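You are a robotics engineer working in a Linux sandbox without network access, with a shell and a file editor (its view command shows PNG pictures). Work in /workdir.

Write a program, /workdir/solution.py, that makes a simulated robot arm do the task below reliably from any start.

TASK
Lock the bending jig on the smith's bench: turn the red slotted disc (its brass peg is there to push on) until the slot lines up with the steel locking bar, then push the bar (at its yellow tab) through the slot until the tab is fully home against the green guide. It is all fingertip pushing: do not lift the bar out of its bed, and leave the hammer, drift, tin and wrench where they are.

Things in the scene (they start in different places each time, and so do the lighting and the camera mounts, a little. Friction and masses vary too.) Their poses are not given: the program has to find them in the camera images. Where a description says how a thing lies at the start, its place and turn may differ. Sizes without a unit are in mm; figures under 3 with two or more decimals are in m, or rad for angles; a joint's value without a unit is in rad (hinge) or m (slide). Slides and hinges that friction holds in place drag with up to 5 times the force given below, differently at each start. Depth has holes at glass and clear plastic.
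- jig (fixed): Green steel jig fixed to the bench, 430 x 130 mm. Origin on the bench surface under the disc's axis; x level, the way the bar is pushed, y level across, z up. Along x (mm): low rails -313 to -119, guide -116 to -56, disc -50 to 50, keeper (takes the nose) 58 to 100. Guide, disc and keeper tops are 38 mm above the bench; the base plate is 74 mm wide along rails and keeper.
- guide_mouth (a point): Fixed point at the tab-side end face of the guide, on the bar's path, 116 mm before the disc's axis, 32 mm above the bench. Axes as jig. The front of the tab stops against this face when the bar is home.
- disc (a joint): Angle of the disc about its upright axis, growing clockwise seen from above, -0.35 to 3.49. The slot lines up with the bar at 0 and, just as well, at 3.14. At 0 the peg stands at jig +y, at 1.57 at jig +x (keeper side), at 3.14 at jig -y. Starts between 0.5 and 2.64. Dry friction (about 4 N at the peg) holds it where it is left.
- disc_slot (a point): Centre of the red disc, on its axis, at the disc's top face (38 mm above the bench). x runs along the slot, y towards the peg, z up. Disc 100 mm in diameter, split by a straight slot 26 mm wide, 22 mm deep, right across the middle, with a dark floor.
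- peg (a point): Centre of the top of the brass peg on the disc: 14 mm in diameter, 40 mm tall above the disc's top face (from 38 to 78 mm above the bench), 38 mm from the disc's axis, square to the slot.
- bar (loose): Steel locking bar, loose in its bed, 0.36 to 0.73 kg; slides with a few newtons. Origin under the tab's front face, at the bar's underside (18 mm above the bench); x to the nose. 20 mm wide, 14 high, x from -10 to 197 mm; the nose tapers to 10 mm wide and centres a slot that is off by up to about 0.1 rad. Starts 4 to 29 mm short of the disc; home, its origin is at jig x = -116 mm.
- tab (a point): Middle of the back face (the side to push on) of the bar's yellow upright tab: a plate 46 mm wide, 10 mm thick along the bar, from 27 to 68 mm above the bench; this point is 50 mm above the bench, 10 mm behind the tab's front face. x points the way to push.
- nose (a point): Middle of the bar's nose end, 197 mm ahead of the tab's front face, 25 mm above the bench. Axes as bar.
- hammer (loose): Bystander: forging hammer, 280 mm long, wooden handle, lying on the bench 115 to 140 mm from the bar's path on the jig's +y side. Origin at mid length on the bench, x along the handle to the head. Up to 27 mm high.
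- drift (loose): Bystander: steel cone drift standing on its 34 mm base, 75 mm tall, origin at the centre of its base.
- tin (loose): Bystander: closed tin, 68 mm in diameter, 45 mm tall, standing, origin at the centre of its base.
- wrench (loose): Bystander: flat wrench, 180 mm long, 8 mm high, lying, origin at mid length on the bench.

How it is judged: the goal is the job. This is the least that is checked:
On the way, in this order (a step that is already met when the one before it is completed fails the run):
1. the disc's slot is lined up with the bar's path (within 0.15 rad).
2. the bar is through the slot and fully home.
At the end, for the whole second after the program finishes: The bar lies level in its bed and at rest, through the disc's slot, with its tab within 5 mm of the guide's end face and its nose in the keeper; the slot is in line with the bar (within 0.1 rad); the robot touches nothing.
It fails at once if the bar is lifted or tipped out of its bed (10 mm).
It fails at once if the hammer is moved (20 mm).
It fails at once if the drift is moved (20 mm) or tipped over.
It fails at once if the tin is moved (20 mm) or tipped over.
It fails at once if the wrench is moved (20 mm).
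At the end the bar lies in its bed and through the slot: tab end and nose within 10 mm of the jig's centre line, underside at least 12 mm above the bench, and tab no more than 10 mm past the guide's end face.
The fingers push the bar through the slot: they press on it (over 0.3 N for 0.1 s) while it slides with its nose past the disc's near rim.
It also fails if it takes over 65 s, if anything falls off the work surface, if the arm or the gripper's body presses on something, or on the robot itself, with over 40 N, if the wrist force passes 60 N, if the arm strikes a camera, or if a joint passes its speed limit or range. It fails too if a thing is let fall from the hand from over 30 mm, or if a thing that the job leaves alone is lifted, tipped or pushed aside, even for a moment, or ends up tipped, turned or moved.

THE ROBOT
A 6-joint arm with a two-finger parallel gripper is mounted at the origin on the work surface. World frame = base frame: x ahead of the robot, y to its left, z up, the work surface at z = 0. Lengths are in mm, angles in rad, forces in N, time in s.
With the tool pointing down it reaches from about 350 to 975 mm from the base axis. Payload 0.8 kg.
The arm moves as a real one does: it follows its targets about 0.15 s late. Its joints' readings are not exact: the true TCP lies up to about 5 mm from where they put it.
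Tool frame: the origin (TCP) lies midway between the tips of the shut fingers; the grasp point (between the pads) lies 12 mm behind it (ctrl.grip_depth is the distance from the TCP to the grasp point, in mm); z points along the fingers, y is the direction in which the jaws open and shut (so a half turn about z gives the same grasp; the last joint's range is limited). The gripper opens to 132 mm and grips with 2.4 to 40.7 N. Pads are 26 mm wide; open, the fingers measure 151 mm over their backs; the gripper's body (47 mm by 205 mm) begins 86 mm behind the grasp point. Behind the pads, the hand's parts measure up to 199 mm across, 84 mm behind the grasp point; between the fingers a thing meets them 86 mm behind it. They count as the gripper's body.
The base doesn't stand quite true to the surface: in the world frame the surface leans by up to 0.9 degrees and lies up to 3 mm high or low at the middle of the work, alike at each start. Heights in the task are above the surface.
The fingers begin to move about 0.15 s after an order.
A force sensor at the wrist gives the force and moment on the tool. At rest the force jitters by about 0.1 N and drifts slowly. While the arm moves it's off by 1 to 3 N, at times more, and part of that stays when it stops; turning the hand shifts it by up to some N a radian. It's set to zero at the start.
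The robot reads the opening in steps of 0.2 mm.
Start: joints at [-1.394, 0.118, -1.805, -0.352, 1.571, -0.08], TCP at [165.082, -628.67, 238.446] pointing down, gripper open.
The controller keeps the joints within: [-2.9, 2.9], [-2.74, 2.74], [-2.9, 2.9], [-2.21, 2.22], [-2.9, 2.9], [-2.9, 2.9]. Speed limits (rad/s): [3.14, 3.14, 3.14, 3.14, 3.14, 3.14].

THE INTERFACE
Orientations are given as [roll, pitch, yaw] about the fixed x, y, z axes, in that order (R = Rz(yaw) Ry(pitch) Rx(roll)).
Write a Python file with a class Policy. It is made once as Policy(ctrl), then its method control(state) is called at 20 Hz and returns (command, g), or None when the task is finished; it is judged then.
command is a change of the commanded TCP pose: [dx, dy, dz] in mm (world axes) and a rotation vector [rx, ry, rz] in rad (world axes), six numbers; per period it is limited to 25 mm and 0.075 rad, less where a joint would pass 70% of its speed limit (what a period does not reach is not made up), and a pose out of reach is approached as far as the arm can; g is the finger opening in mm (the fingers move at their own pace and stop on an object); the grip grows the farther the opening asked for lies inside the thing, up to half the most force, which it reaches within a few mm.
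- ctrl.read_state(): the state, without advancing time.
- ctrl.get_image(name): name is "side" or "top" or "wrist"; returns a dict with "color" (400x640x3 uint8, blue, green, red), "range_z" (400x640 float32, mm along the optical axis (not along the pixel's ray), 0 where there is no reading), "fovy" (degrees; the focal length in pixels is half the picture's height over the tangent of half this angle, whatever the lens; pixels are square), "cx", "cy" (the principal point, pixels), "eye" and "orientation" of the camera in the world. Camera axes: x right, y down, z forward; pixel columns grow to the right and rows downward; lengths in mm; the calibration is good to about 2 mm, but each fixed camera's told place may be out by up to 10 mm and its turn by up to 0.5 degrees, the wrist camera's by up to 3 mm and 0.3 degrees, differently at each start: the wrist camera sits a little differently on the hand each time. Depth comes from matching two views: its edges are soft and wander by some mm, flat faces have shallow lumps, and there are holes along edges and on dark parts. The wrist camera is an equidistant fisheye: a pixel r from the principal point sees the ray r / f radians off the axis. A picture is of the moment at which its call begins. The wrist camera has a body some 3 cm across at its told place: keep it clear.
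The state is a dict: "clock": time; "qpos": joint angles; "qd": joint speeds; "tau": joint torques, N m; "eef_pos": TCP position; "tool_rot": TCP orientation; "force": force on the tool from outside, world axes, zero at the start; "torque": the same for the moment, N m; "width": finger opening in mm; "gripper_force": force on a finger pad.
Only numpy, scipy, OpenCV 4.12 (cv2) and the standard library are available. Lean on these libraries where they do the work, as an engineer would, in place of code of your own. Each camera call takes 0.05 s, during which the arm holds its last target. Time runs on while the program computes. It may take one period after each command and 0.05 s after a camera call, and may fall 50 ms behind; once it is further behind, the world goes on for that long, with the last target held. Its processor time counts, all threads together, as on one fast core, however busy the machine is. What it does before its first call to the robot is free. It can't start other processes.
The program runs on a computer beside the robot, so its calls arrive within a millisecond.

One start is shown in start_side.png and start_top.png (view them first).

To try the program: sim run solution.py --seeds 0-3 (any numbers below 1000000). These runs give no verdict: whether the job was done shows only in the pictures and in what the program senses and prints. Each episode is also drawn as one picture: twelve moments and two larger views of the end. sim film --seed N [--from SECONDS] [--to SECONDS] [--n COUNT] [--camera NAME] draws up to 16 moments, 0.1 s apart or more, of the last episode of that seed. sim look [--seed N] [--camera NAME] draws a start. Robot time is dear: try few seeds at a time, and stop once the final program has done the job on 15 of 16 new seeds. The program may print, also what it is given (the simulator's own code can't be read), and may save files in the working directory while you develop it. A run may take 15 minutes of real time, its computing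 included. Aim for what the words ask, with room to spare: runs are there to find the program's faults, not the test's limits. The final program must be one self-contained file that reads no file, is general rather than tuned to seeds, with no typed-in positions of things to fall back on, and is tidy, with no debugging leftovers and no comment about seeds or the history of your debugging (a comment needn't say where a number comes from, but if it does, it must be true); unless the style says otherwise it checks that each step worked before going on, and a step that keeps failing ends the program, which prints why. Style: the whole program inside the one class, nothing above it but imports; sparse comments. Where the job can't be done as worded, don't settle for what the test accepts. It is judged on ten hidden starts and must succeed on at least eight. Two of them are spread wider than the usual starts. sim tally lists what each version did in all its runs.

View /workdir/start_side.png

View /workdir/start_top.png

```bash
cd /workdir; ls -la; sim --help; sim run --help; sim look --help; sim film --help; nproc; python3 -c "import cv2,scipy,numpy;print(cv2.__version__,scipy.__version__,numpy.__version__)"
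```

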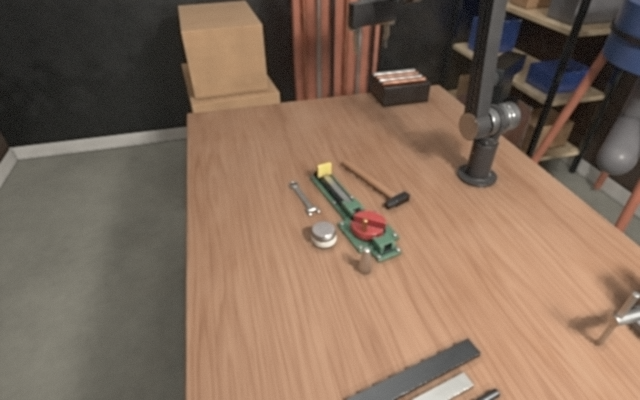

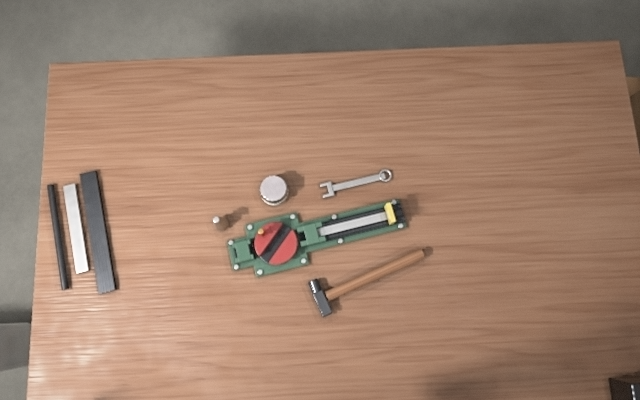

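```text
total 620
drwxr-xr-x  3 agent agent   4096 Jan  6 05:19 .
drwxr-xr-x 23 root  root    4096 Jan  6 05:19 ..
drwxr-xr-x  2 agent agent   4096 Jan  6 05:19 pics
-rw-r--r--  1 agent agent 323400 Jan  1  1970 start_side.png
-rw-r--r--  1 agent agent 298882 Jan  1  1970 start_top.png
usage: sim [-h] {run,look,film,tally} ...

positional arguments:
  {run,look,film,tally}

options:
  -h, --help            show this help message and exit
usage: sim run [-h] [--seeds SEEDS] [--film] program

positional arguments:
  program

options:
  -h, --help     show this help message and exit
  --seeds SEEDS
  --film
usage: sim look [-h] [--seed SEED] [--camera CAMERA]

options:
  -h, --help       show this help message and exit
  --seed SEED
  --camera CAMERA
usage: sim film [-h] [--seed SEED] [--from START] [--to STOP] [--n N]
                [--camera CAMERA]

options:
  -h, --help       show this help message and exit
  --seed SEED
  --from START
  --to STOP
  --n N
  --camera CAMERA
4
4.12.0 1.16.1 2.3.5
```

```bash
cd /workdir; mkdir -p dev; cat > dev/grab.py <<'E'
import numpy as np, pickle, time
class Policy:
    def __init__(s, ctrl):
        s.c=ctrl
    def control(s, st):
        d={n:s.c.get_image(n) for n in ("top","side","wrist")}
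        d['st']=st
        print(st)
        for n in ("top","side","wrist"): print(n,{k:v for k,v in d[n].items() if k not in('color','range_z')})
        print([a for a in dir(s.c) if not a.startswith('_')])
        pickle.dump(d,open('/workdir/dev/g_%d.pkl'%(time.time()*1000),'wb'))
        return None
E
sim run dev/grab.py --seeds 0-5; ls dev pics; sim look --seed 1 --camera wrist; sim tally
```

```text
seed 0: ran (1.45 s)
  peaks (forces smoothed over 0.04 s; joint_speed as a share of its limit): {'wrist_N': 0.02, 'joint_speed': 0.0}
  printed:
    {'clock': 0.0, 'qpos': array([-1.38946319,  0.11820859, -1.80551159, -0.33697255,  1.57593746,
           -0.08012015]), 'qd': array([ 0.00043077, -0.00246856,  0.00361068, -0.00270134,  0.00213803,
           -0.00204342]), 'tau': array([-7.03091867e-02, -1.91176922e+01,  1.51375154e+01, -1.79753574e+00,
           -6.31068493e-03,  5.08001419e-03]), 'eef_pos': array([ 168.29465671, -624.01766235,  235.41058079]), 'tool_rot': array([-3.13519127,  0.01548866, -1.30933447]), 'force': array([0., 0., 0.]), 'torque': array([-5.90618834e-05, -8.31019568e-04,  5.02692379e-04]), 'gripper_force': 0.0, 'width': 132.328}
    top {'fovy': 43.39546635485734, 'cx': 314.80833164069605, 'cy': 197.09058781370652, 'eye': array([ 314.63328086,   64.7327905 , 1206.90810655]), 'orientation': array([-2.93523089, -0.00448343, -1.55074312])}
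    side {'fovy': 52.94377158813011, 'cx': 318.8927685448607, 'cy': 202.18680768227998, 'eye': array([757.92180881, 942.36414248, 792.97832088]), 'orientation': array([-2.24604008,  0.00672921,  2.90735374])}
    wrist {'fovy': 65.70646984690485, 'cx': 324.58633054927077, 'cy': 199.66484879311537, 'eye': array([ 209.39536137, -689.7512257 ,  401.85992363]), 'orientation': array([ 2.8719181 ,  0.00779464, -2.87968554])}
    ['MotionError', 'get_image', 'grip_depth', 'read_state']
seed 1: ran (1.45 s)
  peaks (forces smoothed over 0.04 s; joint_speed as a share of its limit): {'wrist_N': 0.02, 'joint_speed': 0.0}
  printed:
    {'clock': 0.0, 'qpos': array([-1.38944088,  0.11822904, -1.80554271, -0.33699476,  1.57594377,
           -0.08006113]), 'qd': array([-0.00040267, -0.00188104,  0.00378844, -0.0022499 ,  0.00445724,
           -0.00099181]), 'tau': array([-6.75640611e-02, -1.91342920e+01,  1.51437807e+01, -1.79565580e+00,
            7.67786428e-03,  1.18048212e-02]), 'eef_pos': array([ 168.30884217, -624.00725021,  235.38245222]), 'tool_rot': array([-3.13518356,  0.0155178 , -1.30937115]), 'force': array([0., 0., 0.]), 'torque': array([0.00963199, 0.00642096, 0.00362944]), 'gripper_force': 0.0, 'width': 132.328}
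    top {'fovy': 43.39546635485734, 'cx': 314.80833164069605, 'cy': 197.09058781370652, 'eye': array([ 309.19114138,   86.89169495, 1185.55414611]), 'orientation': array([-2.92759071,  0.00365602, -1.69369078])}
    side {'fovy': 52.94377158813011, 'cx': 318.8927685448607, 'cy': 202.18680768227998, 'eye': array([774.53640106, 939.37855821, 789.39853795]), 'orientation': array([-2.23184537,  0.00769054,  2.8685413 ])}
    wrist {'fovy': 65.70646984690485, 'cx': 324.58633054927077, 'cy': 199.66484879311537, 'eye': array([ 209.39527263, -689.75124624,  401.86024193]), 'orientation': array([ 2.8719181 ,  0.00779464, -2.87968554])}
    ['MotionError', 'get_image', 'grip_depth', 'read_state']
seed 2: ran (1.45 s)
  peaks (forces smoothed over 0.04 s; joint_speed as a share of its limit): {'wrist_N': 0.02, 'joint_speed': 0.0}
  printed:
    {'clock': 0.0, 'qpos': array([-1.38941084,  0.1182298 , -1.80552836, -0.33697463,  1.57591949,
           -0.08004323]), 'qd': array([-0.00055297, -0.00263352,  0.00558405, -0.00176489,  0.00387325,
           -0.00292963]), 'tau': array([-7.02637109e-02, -1.91454505e+01,  1.51370207e+01, -1.79778810e+00,
           -5.16203738e-03, -9.10217607e-03]), 'eef_pos': array([ 168.32223462, -624.0041643 ,  235.38726672]), 'tool_rot': array([-3.13520751,  0.01552638, -1.30935899]), 'force': array([0., 0., 0.]), 'torque': array([-0.00014786,  0.00139932,  0.00105522]), 'gripper_force': 0.0, 'width': 132.328}
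    top {'fovy': 43.39546635485734, 'cx': 314.80833164069605, 'cy': 197.09058781370652, 'eye': array([ 310.47751025,   56.32736792, 1191.31688692]), 'orientation': array([-2.93022896e+00, -9.10179911e-04, -1.42162473e+00])}
    side {'fovy': 52.94377158813011, 'cx': 318.8927685448607, 'cy': 202.18680768227998, 'eye': array([760.58232878, 952.76391925, 798.11648389]), 'orientation': array([-2.24118284, -0.00500654,  2.91209262])}
    wrist {'fovy': 65.70646984690485, 'cx': 324.58633054927077, 'cy': 199.66484879311537, 'eye': array([ 209.39468579, -689.75101504,  401.86080228]), 'orientation': array([ 2.8719181 ,  0.00779464, -2.87968554])}
    ['MotionError', 'get_image', 'grip_depth', 'read_state']
seed 3: ran (1.45 s)
  peaks (forces smoothed over 0.04 s; joint_speed as a share of its limit): {'wrist_N': 0.02, 'joint_speed': 0.0}
  printed:
    {'clock': 0.0, 'qpos': array([-1.38943248,  0.11822579, -1.80555064, -0.33697717,  1.5759738 ,
           -0.08007289]), 'qd': array([-0.00075145, -0.00149132,  0.00494952, -0.00152497,  0.00290487,
           -0.0026466 ]), 'tau': array([-8.08587787e-02, -1.91641980e+01,  1.51341688e+01, -1.78358607e+00,
            8.11556139e-04, -1.79890714e-03]), 'eef_pos': array([ 168.31958925, -623.99736952,  235.37708243]), 'tool_rot': array([-3.13515166,  0.01553753, -1.30935098]), 'force': array([0., 0., 0.]), 'torque': array([-0.00758273,  0.00118766,  0.00578051]), 'gripper_force': 0.0, 'width': 132.328}
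    top {'fovy': 43.39546635485734, 'cx': 314.80833164069605, 'cy': 197.09058781370652, 'eye': array([ 338.69786244,   53.10195797, 1223.58032931]), 'orientation': array([-2.97600743e+00,  3.14048622e-04, -1.55586977e+00])}
    side {'fovy': 52.94377158813011, 'cx': 318.8927685448607, 'cy': 202.18680768227998, 'eye': array([775.28551595, 956.69947649, 787.76134721]), 'orientation': array([-2.24736152e+00,  6.50155236e-04,  2.87828189e+00])}
    wrist {'fovy': 65.70646984690485, 'cx': 324.58633054927077, 'cy': 199.66484879311537, 'eye': array([ 209.39512999, -689.75112154,  401.86009569]), 'orientation': array([ 2.8719181 ,  0.00779464, -2.87968554])}
    ['MotionError', 'get_image', 'grip_depth', 'read_state']
seed 4: ran (1.45 s)
  peaks (forces smoothed over 0.04 s; joint_speed as a share of its limit): {'wrist_N': 0.02, 'joint_speed': 0.0}
  printed:
    {'clock': 0.0, 'qpos': array([-1.38943562,  0.11822998, -1.80553466, -0.33695927,  1.57594842,
           -0.08007441]), 'qd': array([-0.00030364, -0.0018081 ,  0.00447481, -0.00273771,  0.0025867 ,
           -0.00175673]), 'tau': array([-7.24713748e-02, -1.91552725e+01,  1.51341121e+01, -1.79276806e+00,
           -1.64830397e-02, -6.91077804e-03]), 'eef_pos': array([ 168.31226287, -624.00115571,  235.38101347]), 'tool_rot': array([-3.13517644,  0.01554563, -1.30935257]), 'force': array([0., 0., 0.]), 'torque': array([ 0.00134512, -0.00251582,  0.01177279]), 'gripper_force': 0.0, 'width': 132.328}
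    top {'fovy': 43.39546635485734, 'cx': 314.80833164069605, 'cy': 197.09058781370652, 'eye': array([ 326.55020869,   57.1634718 , 1207.74763603]), 'orientation': array([-2.93489828,  0.00559104, -1.60349244])}
    side {'fovy': 52.94377158813011, 'cx': 318.8927685448607, 'cy': 202.18680768227998, 'eye': array([750.90151792, 949.48102931, 787.44106544]), 'orientation': array([-2.24974191,  0.0153091 ,  2.92464401])}
    wrist {'fovy': 65.70646984690485, 'cx': 324.58633054927077, 'cy': 199.66484879311537, 'eye': array([ 209.39544614, -689.75135423,  401.86023679]), 'orientation': array([ 2.8719181 ,  0.00779464, -2.87968554])}
    ['MotionError', 'get_image', 'grip_depth', 'read_state']
seed 5: ran (1.45 s)
  peaks (forces smoothed over 0.04 s; joint_speed as a share of its limit): {'wrist_N': 0.02, 'joint_speed': 0.0}
  printed:
    {'clock': 0.0, 'qpos': array([-1.3894308 ,  0.11820632, -1.80554046, -0.33701119,  1.57595266,
           -0.08010245]), 'qd': array([ 0.00015558, -0.00082153,  0.00423004, -0.00327544,  0.00351442,
           -0.00206237]), 'tau': array([-7.12192284e-02, -1.91784736e+01,  1.51214328e+01, -1.78693347e+00,
           -1.98806203e-02,  5.90995156e-03]), 'eef_pos': array([ 168.31788944, -624.00920756,  235.40103581]), 'tool_rot': array([-3.13517736,  0.01547556, -1.30931981]), 'force': array([0., 0., 0.]), 'torque': array([-0.01133002, -0.00398489, -0.00096661]), 'gripper_force': 0.0, 'width': 132.328}
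    top {'fovy': 43.39546635485734, 'cx': 314.80833164069605, 'cy': 197.09058781370652, 'eye': array([ 314.8965389 ,   64.6780371 , 1216.51860104]), 'orientation': array([-2.94331718, -0.00685782, -1.58039597])}
    side {'fovy': 52.94377158813011, 'cx': 318.8927685448607, 'cy': 202.18680768227998, 'eye': array([762.14230438, 938.56721353, 809.82207611]), 'orientation': array([-2.25342533,  0.02103785,  2.86747301])}
    wrist {'fovy': 65.70646984690485, 'cx': 324.58633054927077, 'cy': 199.66484879311537, 'eye': array([ 209.39472189, -689.75098377,  401.86058185]), 'orientation': array([ 2.8719181 ,  0.00779464, -2.87968554])}
    ['MotionError', 'get_image', 'grip_depth', 'read_state']
6 run
dev:
g_1799212858747.pkl
g_1799212858847.pkl
g_1799212858879.pkl
g_1799212858890.pkl
g_1799212860662.pkl
g_1799212860682.pkl
grab.py

pics:
picture: /workdir/pics/look_1.png
version 1, dev/grab.py: 6 runs, on seeds 0-5; peak wrist force 0 N, highest fall 0 mm, largest shift of a thing to be left alone 0 mm
The program as it stands hasn't run.
```

```bash
cd /workdir; cat > dev/v.py <<'E'
import pickle,glob,cv2,numpy as np
fs=sorted(glob.glob('dev/g_*.pkl'))
ds=[pickle.load(open(f,'rb')) for f in fs]
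ims=[d['top']['color'] for d in ds]
cv2.imwrite('dev/a.png',np.vstack([np.hstack(ims[i:i+2]) for i in (0,2,4)]))
d=ds[0]
def dv(z,lo,hi): return cv2.applyColorMap(np.clip((z-lo)/(hi-lo)*255,0,255).astype('u1'),cv2.COLORMAP_TURBO)
cv2.imwrite('dev/b.png',np.vstack([np.hstack([d['wrist']['color'],dv(d['wrist']['range_z'],0,500)]),np.hstack([d['top']['color'],dv(d['top']['range_z'],1100,1400)])]))
E
python3 dev/v.py
```

View /workdir/dev/a.png

View /workdir/dev/b.png

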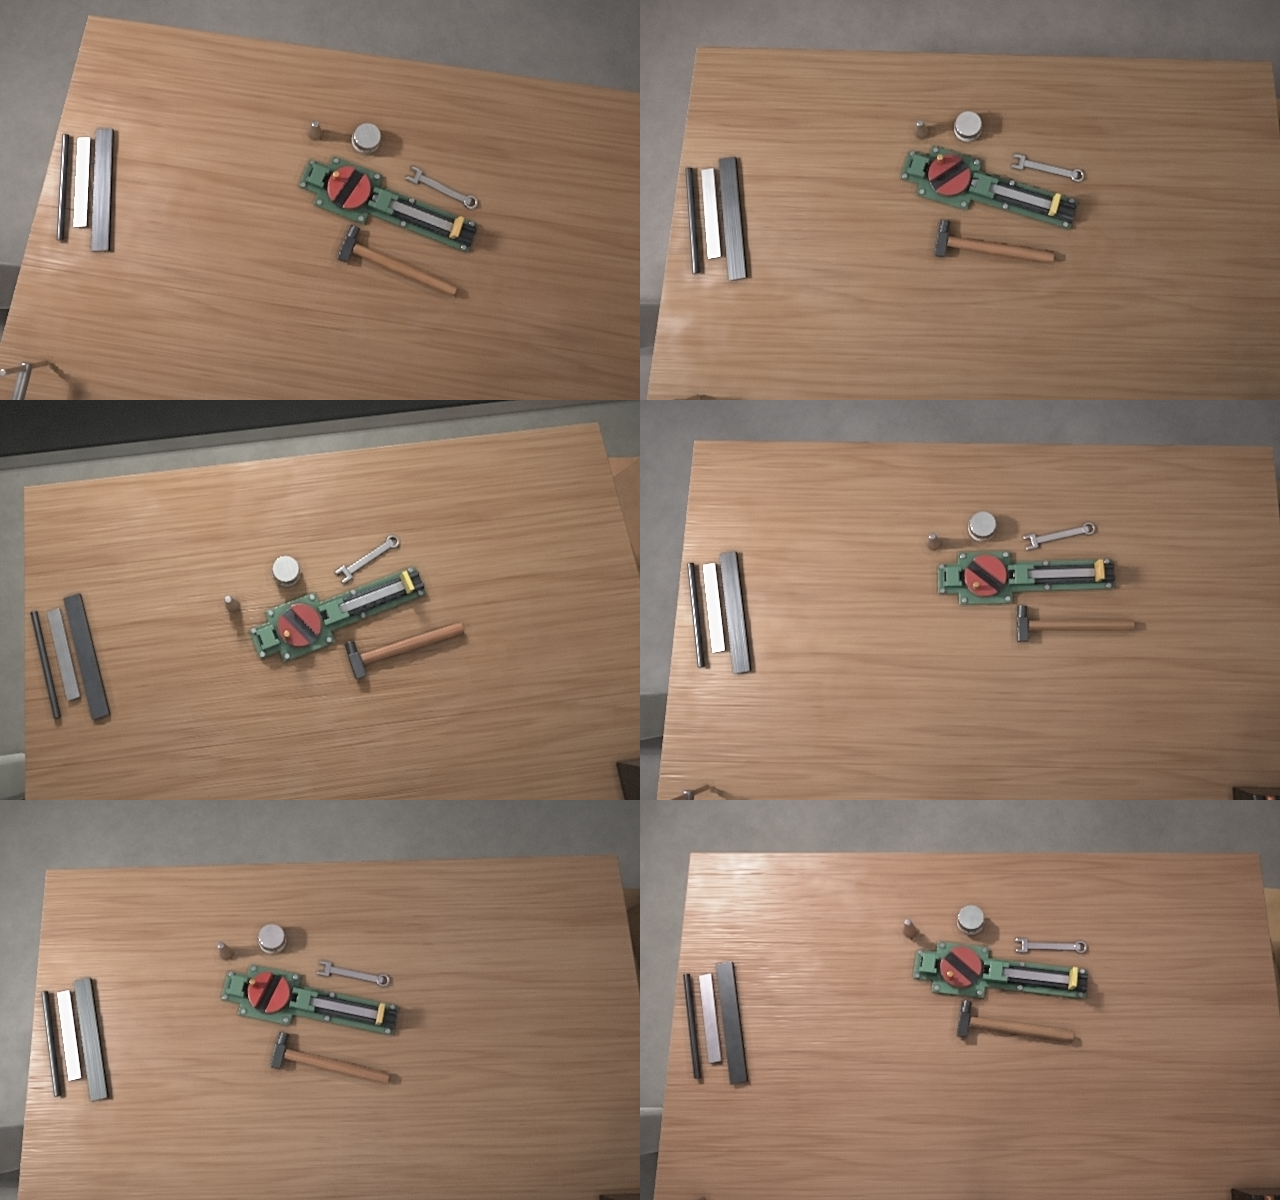

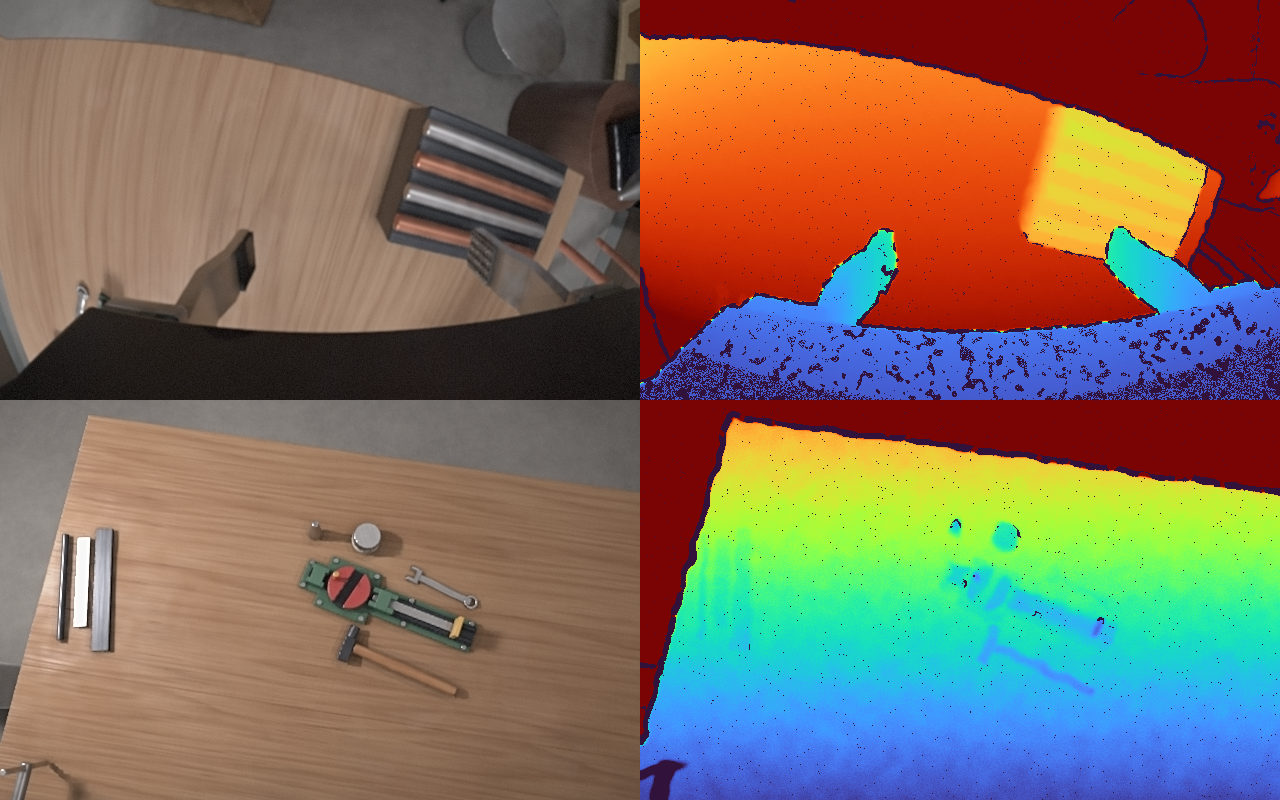

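```bash
cd /workdir; cat > dev/hover.py <<'E'
import numpy as np, pickle, time, cv2
from scipy.spatial.transform import Rotation as Rot
class Policy:
    def __init__(s, ctrl):
        s.c=ctrl; s.gen=s.run(); s.log=[]
    def control(s, st):
        s.st=st
        return next(s.gen,None)
    def move(s,p,yaw,v=250,w=1.0):
        R=Rot.from_euler('xyz',[np.pi,0,yaw]); p=np.array(p,float)
        dp=p-s.p; dr=(R*s.R.inv()).as_rotvec()
        n=int(max(np.linalg.norm(dp)/v,np.linalg.norm(dr)/w,0.3)*1.5*20)+1
        u=np.linspace(0,1,n+1); u=np.diff(u*u*(3-2*u))
        for k in u: yield np.r_[dp*k,dr*k],0.
        s.p=p;s.R=R
        for _ in range(12): yield np.zeros(6),0.
        print(s.st['clock'],p,yaw,s.st['eef_pos']-p,s.st['tool_rot'],s.st['qpos'],s.st['force'],s.st['width'])
        d={n:s.c.get_image(n) for n in ("top","side","wrist")}; d['st']=s.st; s.log.append(d)
    def run(s):
        s.p=s.st['eef_pos'].copy(); s.R=Rot.from_euler('xyz',s.st['tool_rot'])
        im=s.c.get_image('top'); s.log.append({'top':im})
        hsv=cv2.cvtColor(im['color'],cv2.COLOR_BGR2HSV).astype(int);h,sa,v=hsv[...,0],hsv[...,1],hsv[...,2]
        f=200/np.tan(np.radians(im['fovy'])/2)
        def loc(m,z):
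            n,l,stt,c=cv2.connectedComponentsWithStats(cv2.morphologyEx(m.astype('u1'),cv2.MORPH_CLOSE,np.ones((15,15))))
            u,vv=c[1+stt[1:,4].argmax()]
            r=Rot.from_euler('xyz',im['orientation']).apply([(u-im['cx'])/f,(vv-im['cy'])/f,1])
            return im['eye']+r*(z-im['eye'][2])/r[2]
        c=loc(((h<4)|(h>170))&(sa>120)&(v>80),38); t=loc((h>20)&(h<35)&(sa>110)&(v>130),60)
        print(c,t); d=(c-t)[:2]; yaw=np.arctan2(d[1],d[0]); d/=np.linalg.norm(d)
        yield from s.move([*(c[:2]-60*d),200],0)
        yield from s.move([*(c[:2]-110*d),160],0)
        yield from s.move([*(c[:2]-[50,0]),110],0)
        yield from s.move([*(c[:2]-60*d),110],yaw)
        yield from s.move([*(t[:2]-30*d),110],yaw)
        pickle.dump(s.log,open('/workdir/dev/h_%d.pkl'%(time.time()*1000),'wb'))
E
sim run dev/hover.py --seeds 0-2
cat > dev/v.py <<'E'
import pickle,glob,cv2,numpy as np
fs=sorted(glob.glob('dev/h_*.pkl'))
ds=pickle.load(open(fs[0],'rb'))
def dv(z,lo,hi): return cv2.applyColorMap(np.clip((z-lo)/(hi-lo)*255,0,255).astype('u1'),cv2.COLORMAP_TURBO)
cv2.imwrite('dev/b.png',np.vstack([np.hstack([d['wrist']['color'],dv(d['wrist']['range_z'],100,350),d['side']['color']]) for d in ds[2:]]))
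E
python3 dev/v.py
```

View /workdir/dev/b.png

```text
seed 0: stopped at 0.05 s: the program stopped with an error, or used up its computing time (0.05 s)
  peaks (forces smoothed over 0.04 s; joint_speed as a share of its limit): {'wrist_N': 0.02, 'joint_speed': 0.0}
  printed:
    Traceback (most recent call last):
      File "/workdir/dev/hover.py", line 8, in control
        return next(s.gen,None)
      File "/workdir/dev/hover.py", line 29, in run
        c=loc(((h<4)|(h>170))&(sa>120)&(v>80),38); t=loc((h>20)&(h<35)&(sa>110)&(v>130),60)
                                                     ~~~^^^^^^^^^^^^^^^^^^^^^^^^^^^^^^^^^^^
      File "/workdir/dev/hover.py", line 26, in loc
        u,vv=c[1+stt[1:,4].argmax()]
                 ~~~~~~~~~~~~~~~~^^
    ValueError: attempt to get argmax of an empty sequence
seed 1: ran (15.2 s)
  peaks (forces smoothed over 0.04 s; joint_speed as a share of its limit): {'wrist_N': 2.22, 'joint_speed': 0.34}
  printed:
    [496.17215779 103.52249675  38.        ] [ 564.70338362 -150.65115439   60.        ]
    5.2 [511.79178659  45.59126859 200.        ] 0 [-3.24334246 -4.78281934  3.07136707] [ 3.13483863 -0.01546865 -0.00456979] [-0.01867547 -0.18919539 -2.18943105 -0.44500171  1.56426115 -0.0141043 ] [0.4812427  1.99255537 0.02265643] 0.47600000000000003
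    6.45 [524.80814391  -2.68475488 160.        ] 0 [-2.97229597 -2.99997949  3.44054802] [ 3.13738525e+00 -1.64727407e-02 -2.41429401e-03] [-0.10925419 -0.10587268 -2.21581993 -0.55597837  1.56836942 -0.10682567] [ 0.54539581  1.90903164 -0.04850085] 0.47600000000000003
    8.05 [446.17215779 103.52249675 110.        ] 0 [-3.04880358 -4.84346414  3.16801796] [ 3.13614986 -0.01561899 -0.00548615] [ 0.10842422 -0.1953876  -2.4206406  -0.66935587  1.56361355  0.11389937] [0.50869854 2.16219668 0.00493131] 0.47600000000000003
    11.6 [511.79178659  45.59126859 110.        ] 1.8341573434658325 [-3.33037959 -4.93623702  2.92702895] [ 3.1355896  -0.01465017  1.83047003] [-0.02914379 -0.0451437  -2.28608274 -0.67172487  1.58654938 -1.85955738] [-2.02336003  2.66235102  0.05729149] 0.47600000000000003
    13.75 [ 572.51319802 -179.61676847  110.        ] 1.8341573434658325 [-2.8868882  -3.29048982  3.05014997] [ 3.1357897  -0.01489665  1.83224301] [-0.40335032  0.15644471 -2.06840291 -0.64942864  1.5861004  -2.23558548] [-1.77306162  2.60831143  0.17696556] 0.47600000000000003
seed 2: stopped at 0.05 s: the program stopped with an error, or used up its computing time (0.05 s)
  peaks (forces smoothed over 0.04 s; joint_speed as a share of its limit): {'wrist_N': 0.02, 'joint_speed': 0.0}
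  printed:
    Traceback (most recent call last):
      File "/workdir/dev/hover.py", line 8, in control
        return next(s.gen,None)
      File "/workdir/dev/hover.py", line 29, in run
        c=loc(((h<4)|(h>170))&(sa>120)&(v>80),38); t=loc((h>20)&(h<35)&(sa>110)&(v>130),60)
                                                     ~~~^^^^^^^^^^^^^^^^^^^^^^^^^^^^^^^^^^^
      File "/workdir/dev/hover.py", line 26, in loc
        u,vv=c[1+stt[1:,4].argmax()]
                 ~~~~~~~~~~~~~~~~^^
    ValueError: attempt to get argmax of an empty sequence
seed 1 drawn, picture: /workdir/pics/film_9_1.png
3 run
```

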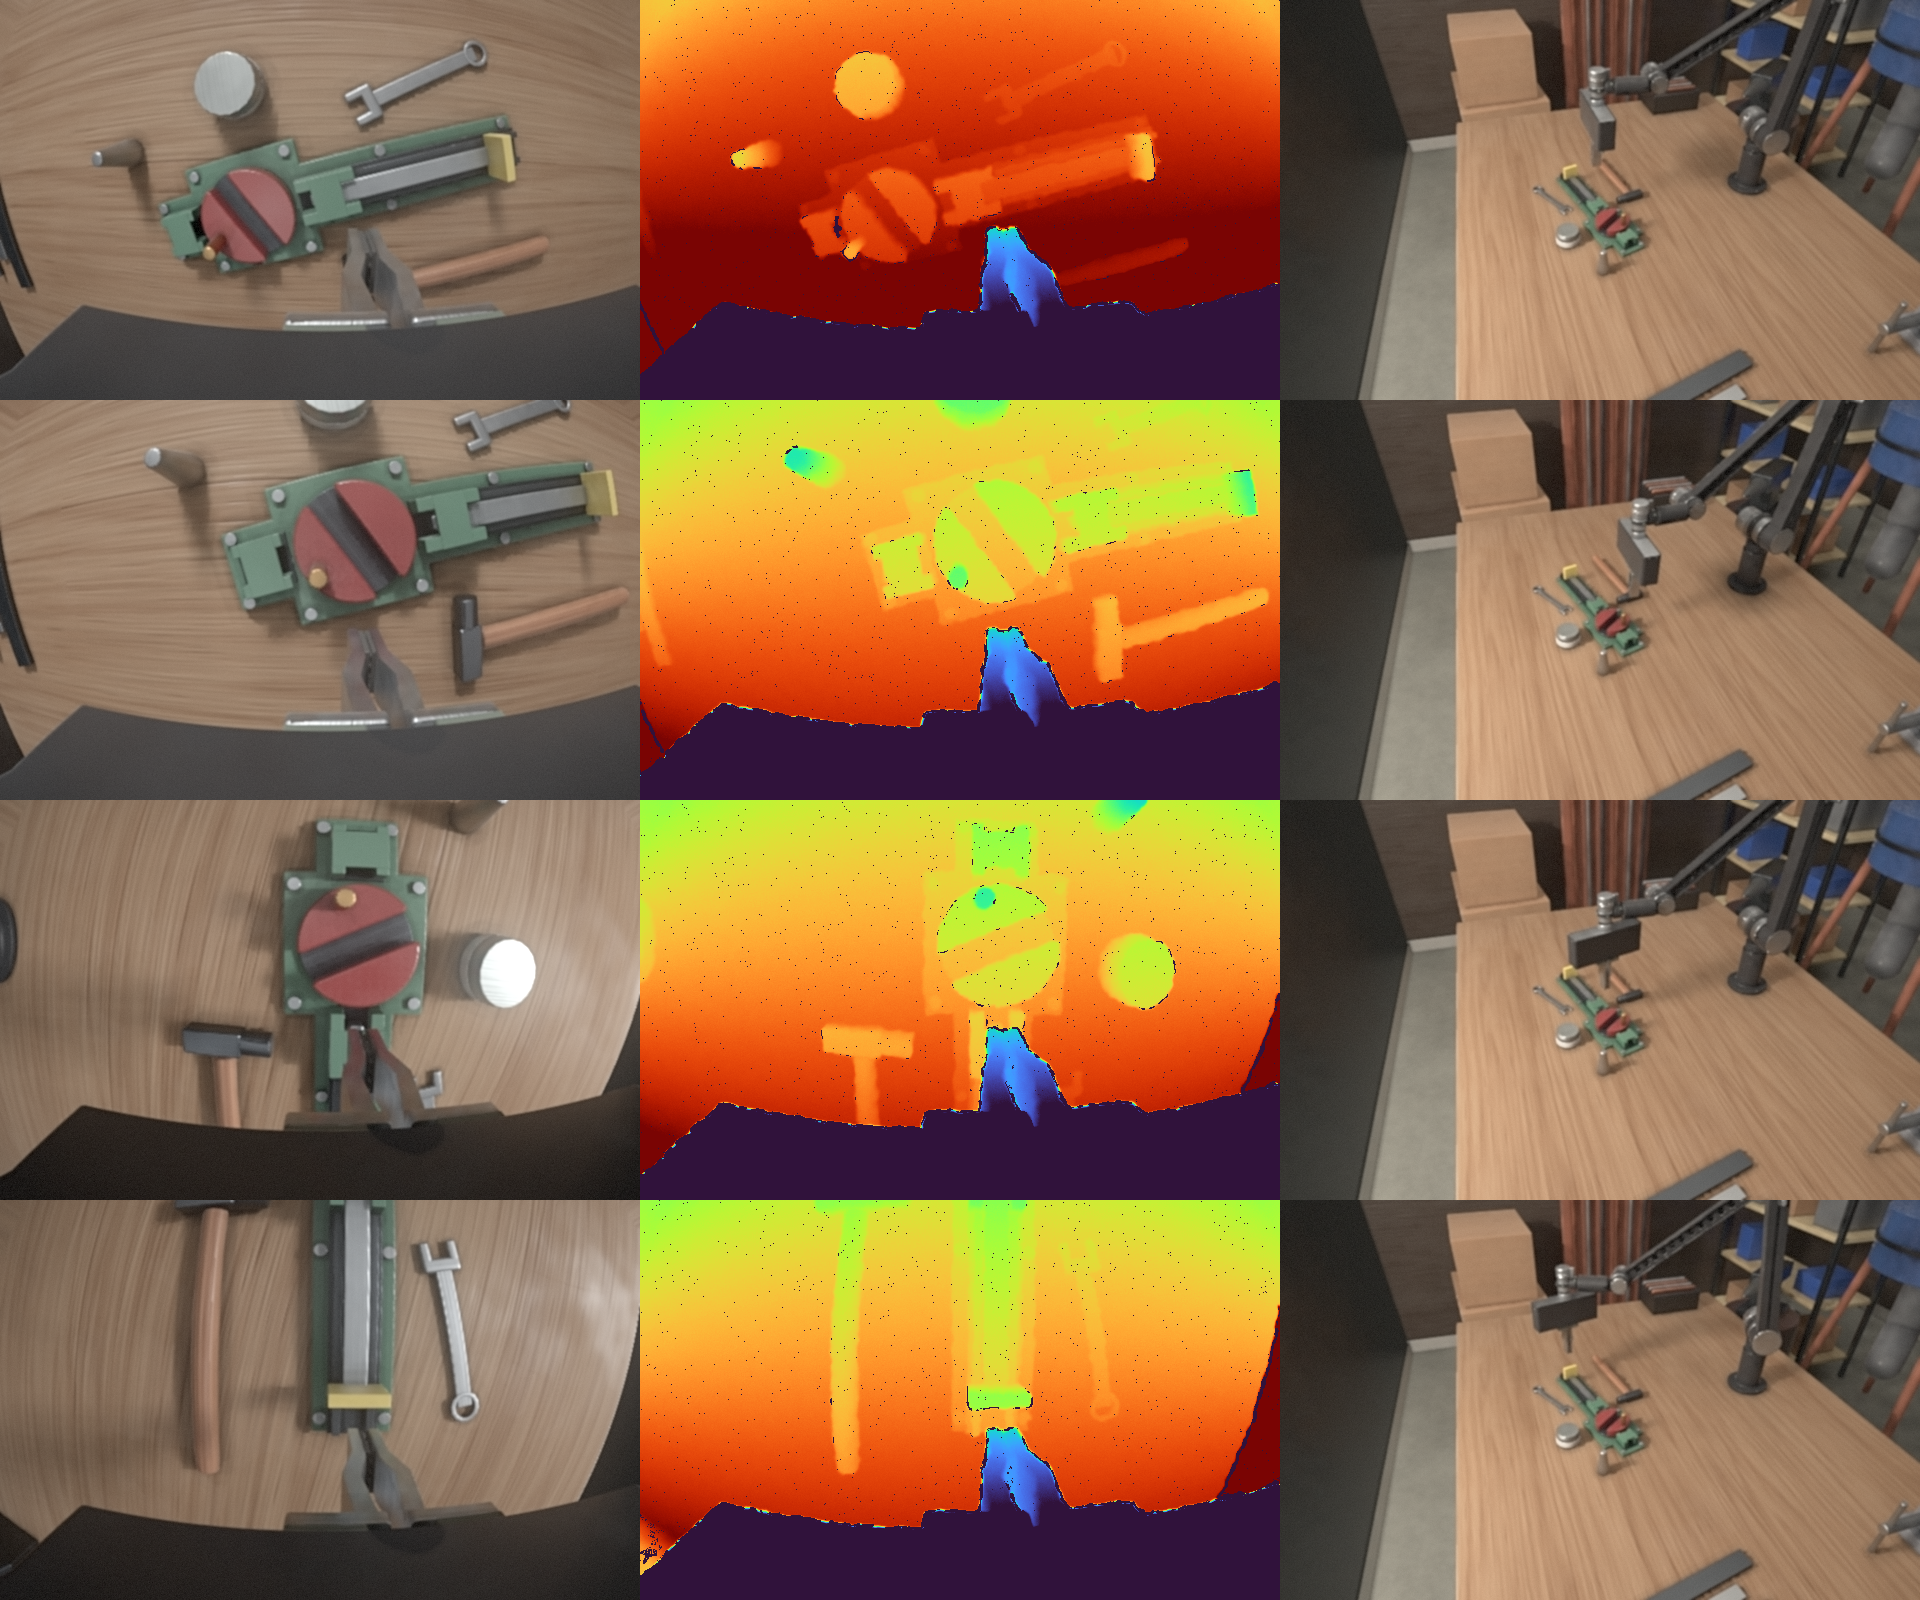

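```bash
cd /workdir; cat > dev/c.py <<'E'
import pickle,glob,cv2,numpy as np
from scipy.spatial.transform import Rotation as Rot
def cloud(im,fish):
    f=200/np.tan(np.radians(im['fovy'])/2)
    v,u=np.mgrid[:400,:640]; x=(u-im['cx'])/f; y=(v-im['cy'])/f
    if fish:
        r=np.hypot(x,y)+1e-9; k=np.tan(r)/r; x=x*k;y=y*k
    ray=np.dstack([x,y,np.ones_like(x)])@Rot.from_euler('xyz',im['orientation']).as_matrix().T
    return im['eye']+ray*im['range_z'][...,None],ray
if __name__=='__main__':
    ds=pickle.load(open(sorted(glob.glob('dev/h_*.pkl'))[0],'rb'))
    d=ds[3]; P,_=cloud(d['wrist'],1); st=d['st']
    T=(P-st['eef_pos'])@Rot.from_euler('xyz',st['tool_rot']).as_matrix()
    ok=(d['wrist']['range_z']>0)&(abs(T[...,0])<40)&(abs(T[...,1])<40)
    for z in range(5,-80,-4):
        m=ok&(abs(T[...,2]-z)<2)
        if m.sum()>3: print(z,m.sum(),np.percentile(T[m][:,0],[5,50,95]).round(1),np.percentile(T[m][:,1],[1,50,99]).round(1))
    rows=[]
    for d in ds[1:]:
        im=d['wrist'];P,ray=cloud(im,1)
        hsv=cv2.cvtColor(im['color'],cv2.COLOR_BGR2HSV)
        m=(hsv[...,0]>5)&(hsv[...,0]<17)&(hsv[...,1]>50)&(im['range_z']>0)&(abs(P[...,2])<12)
        Q=P[m]; co=np.linalg.lstsq(np.c_[Q[:,:2]-[500,0],np.ones(len(Q))],Q[:,2],rcond=None)[0]
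        H=P[...,2]-(P[...,:2]-[500,0])@co[:2]-co[2]
        red=((hsv[...,0]<4)|(hsv[...,0]>170))&(hsv[...,1]>80)&(H>25)&(H<50)
        print(co,H[m].std(),np.median(H[red]) if red.any() else 0,P[red].mean(0))
    c=ds[3]['wrist']['color']
    a=cv2.resize(c[200:340,290:470],None,fx=5,fy=5,interpolation=cv2.INTER_CUBIC)
    b=cv2.resize(ds[4]['wrist']['color'][70:210,270:450],None,fx=5,fy=5,interpolation=cv2.INTER_CUBIC)
    gs=[pickle.load(open(f,'rb'))['top'] for f in sorted(glob.glob('dev/g_*.pkl'))]
    for g in gs+[d['wrist'] for d in ds[1:]]:
        hsv=cv2.cvtColor(g['color'],cv2.COLOR_BGR2HSV);h=hsv[...,0];s=hsv[...,1];v=hsv[...,2]
        out=[]
        for m in ((h>19)&(h<35)&(s>60)&(v>100),((h<4)|(h>170))&(s>80)&(v>70),(h>45)&(h<95)&(s>40)&(v>50),(h>5)&(h<17)&(s>50)):
            out.append((int(m.sum()),np.percentile(hsv[m],[10,50,90],axis=0).T.astype(int).tolist() if m.any() else 0))
        print(*out,sep='\n  ')
    cv2.imwrite('dev/b.png',np.hstack([a,b]))
E
python3 dev/c.py
```

View /workdir/dev/b.png

```text
5 13 [4.1 7.7 9.3] [-10.5  -5.3   6. ]
1 18 [-34.7   8.1  10.1] [-13.   -3.2  24.2]
-3 39 [-1.3  9.7 11.2] [-12.7  -1.6  11.3]
-7 66 [-7.7 10.7 12. ] [-12.2  -3.   20.9]
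-11 100 [ 4.  11.2 12.3] [-11.2  -2.3  10. ]
-15 85 [-17.4  11.3  12.2] [-12.1  -2.1   7.9]
-19 126 [-10.6  11.2  12.2] [-13.7  -2.8  20.1]
-23 112 [-0.8 11.2 12.4] [-13.3  -3.3  21.7]
-27 149 [-8.7 11.1 12.4] [-14.   -2.   15.7]
-31 397 [-8.6  4.4 11.9] [-11.7  -1.1   6.3]
-35 237 [-9.9  8.1 12.1] [-15.2   0.3  13.6]
-39 230 [-8.4  9.1 12.3] [-14.8   0.9  17.5]
-43 297 [-9.6  8.2 12.5] [-15.2   1.5  13.2]
-47 354 [-8.6  9.1 12.6] [-14.8   2.5  11.6]
-51 375 [-8.4  8.6 12.2] [-16.7   3.5  14.6]
-55 340 [-6.9 10.  12.1] [-17.    4.2  11.6]
-59 269 [-6.4 10.5 12. ] [-24.5   4.4  34.8]
-63 287 [-4.8 11.2 12.4] [-17.2   3.8  16.6]
-67 325 [-2.3 11.5 12.4] [-16.4   3.2  13.2]
-71 353 [ 0.  11.5 12.4] [-18.1   3.3  17.3]
-75 331 [ 2.4 11.5 12.5] [-29.3   1.3  12.3]
-79 317 [ 6.  11.7 12.6] [-35.8  -2.8  19.6]
[-0.00350745  0.00589582 -1.91653732] 1.388290874038645 37.38440947533557 [502.1143194   93.45640854  35.38489744]
[-0.0032754   0.00645574 -1.5010624 ] 1.3195183595129722 37.318765614192216 [501.10146838  99.24784538  35.68420874]
[-0.00415641  0.00457932 -2.94748265] 1.4919358828543596 37.412303254747364 [501.51638498  95.07515721  34.48984564]
[-2.22856258e-03 -5.45226671e-05 -1.78666409e+00] 1.215652121080678 37.54497342615056 [498.96193732  90.28204169  35.30681944]
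[-1.85709990e-04  2.33306839e-03 -7.25170937e-01] 1.2743347709452615 0 [nan nan nan]
(70, [[20, 20, 22], [61, 64, 92], [102, 109, 122]])
  (924, [[0, 1, 2], [108, 134, 144], [116, 168, 176]])
  (1872, [[62, 69, 70], [42, 50, 59], [66, 99, 120]])
  (197342, [[12, 13, 13], [89, 99, 106], [124, 151, 181]])
(225, [[20, 22, 23], [64, 85, 104], [105, 180, 220]])
  (900, [[0, 0, 3], [101, 123, 135], [104, 152, 164]])
  (1933, [[65, 72, 73], [43, 52, 62], [71, 103, 123]])
  (198315, [[13, 13, 14], [86, 95, 101], [119, 144, 172]])
(248, [[21, 24, 26], [63, 84, 106], [120, 154, 242]])
  (811, [[0, 1, 3], [96, 116, 123], [128, 161, 170]])
  (1920, [[66, 70, 71], [43, 49, 58], [69, 114, 149]])
  (200558, [[13, 13, 14], [87, 95, 102], [132, 155, 187]])
(64, [[20, 20, 22], [63, 67, 100], [103, 118, 171]])
  (905, [[0, 0, 2], [96, 121, 133], [115, 165, 176]])
  (1771, [[67, 72, 73], [43, 51, 60], [73, 114, 139]])
  (203009, [[12, 13, 13], [83, 92, 98], [126, 156, 190]])
(96, [[20, 20, 23], [62, 69, 89], [103, 115, 197]])
  (913, [[0, 0, 2], [111, 135, 146], [106, 174, 187]])
  (1679, [[67, 71, 72], [42, 49, 57], [72, 113, 138]])
  (191920, [[12, 13, 13], [81, 89, 95], [123, 151, 185]])
(194, [[20, 23, 24], [72, 90, 104], [118, 197, 234]])
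  (823, [[0, 0, 3], [96, 113, 124], [101, 162, 171]])
  (1717, [[67, 71, 73], [43, 52, 62], [66, 123, 152]])
  (195169, [[11, 11, 12], [79, 93, 99], [130, 154, 191]])
(976, [[22, 23, 23], [74, 93, 104], [119, 138, 194]])
  (3549, [[0, 1, 2], [83, 92, 101], [112, 148, 154]])
  (5604, [[68, 71, 72], [42, 46, 51], [98, 123, 135]])
  (162563, [[13, 14, 14], [70, 80, 87], [120, 141, 155]])
(1244, [[22, 23, 23], [74, 92, 103], [120, 140, 195]])
  (4307, [[0, 1, 3], [82, 95, 116], [96, 150, 159]])
  (6984, [[69, 72, 73], [42, 47, 56], [98, 124, 134]])
  (159320, [[13, 14, 14], [69, 79, 87], [123, 143, 157]])
(1388, [[21, 23, 23], [84, 97, 106], [125, 145, 197]])
  (7259, [[0, 1, 1], [95, 103, 109], [128, 148, 154]])
  (9205, [[68, 70, 72], [42, 46, 51], [110, 131, 141]])
  (150869, [[13, 14, 14], [68, 79, 86], [112, 151, 164]])
(1, [[20, 20, 20], [62, 62, 62], [107, 107, 107]])
  (7486, [[0, 0, 2], [93, 103, 119], [112, 153, 159]])
  (5749, [[68, 70, 72], [42, 45, 49], [72, 131, 140]])
  (198560, [[12, 14, 14], [58, 74, 85], [41, 139, 174]])
(1344, [[23, 23, 24], [71, 88, 97], [127, 189, 199]])
  (0, 0)
  (1126, [[68, 71, 72], [41, 42, 46], [99, 117, 124]])
  (170155, [[13, 14, 14], [58, 78, 88], [93, 136, 163]])
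/workdir/dev/c.py:26: RuntimeWarning: Mean of empty slice.
  print(co,H[m].std(),np.median(H[red]) if red.any() else 0,P[red].mean(0))
numpy/_core/_methods.py:136: RuntimeWarning: invalid value encountered in divide
  ret = um.true_divide(
```

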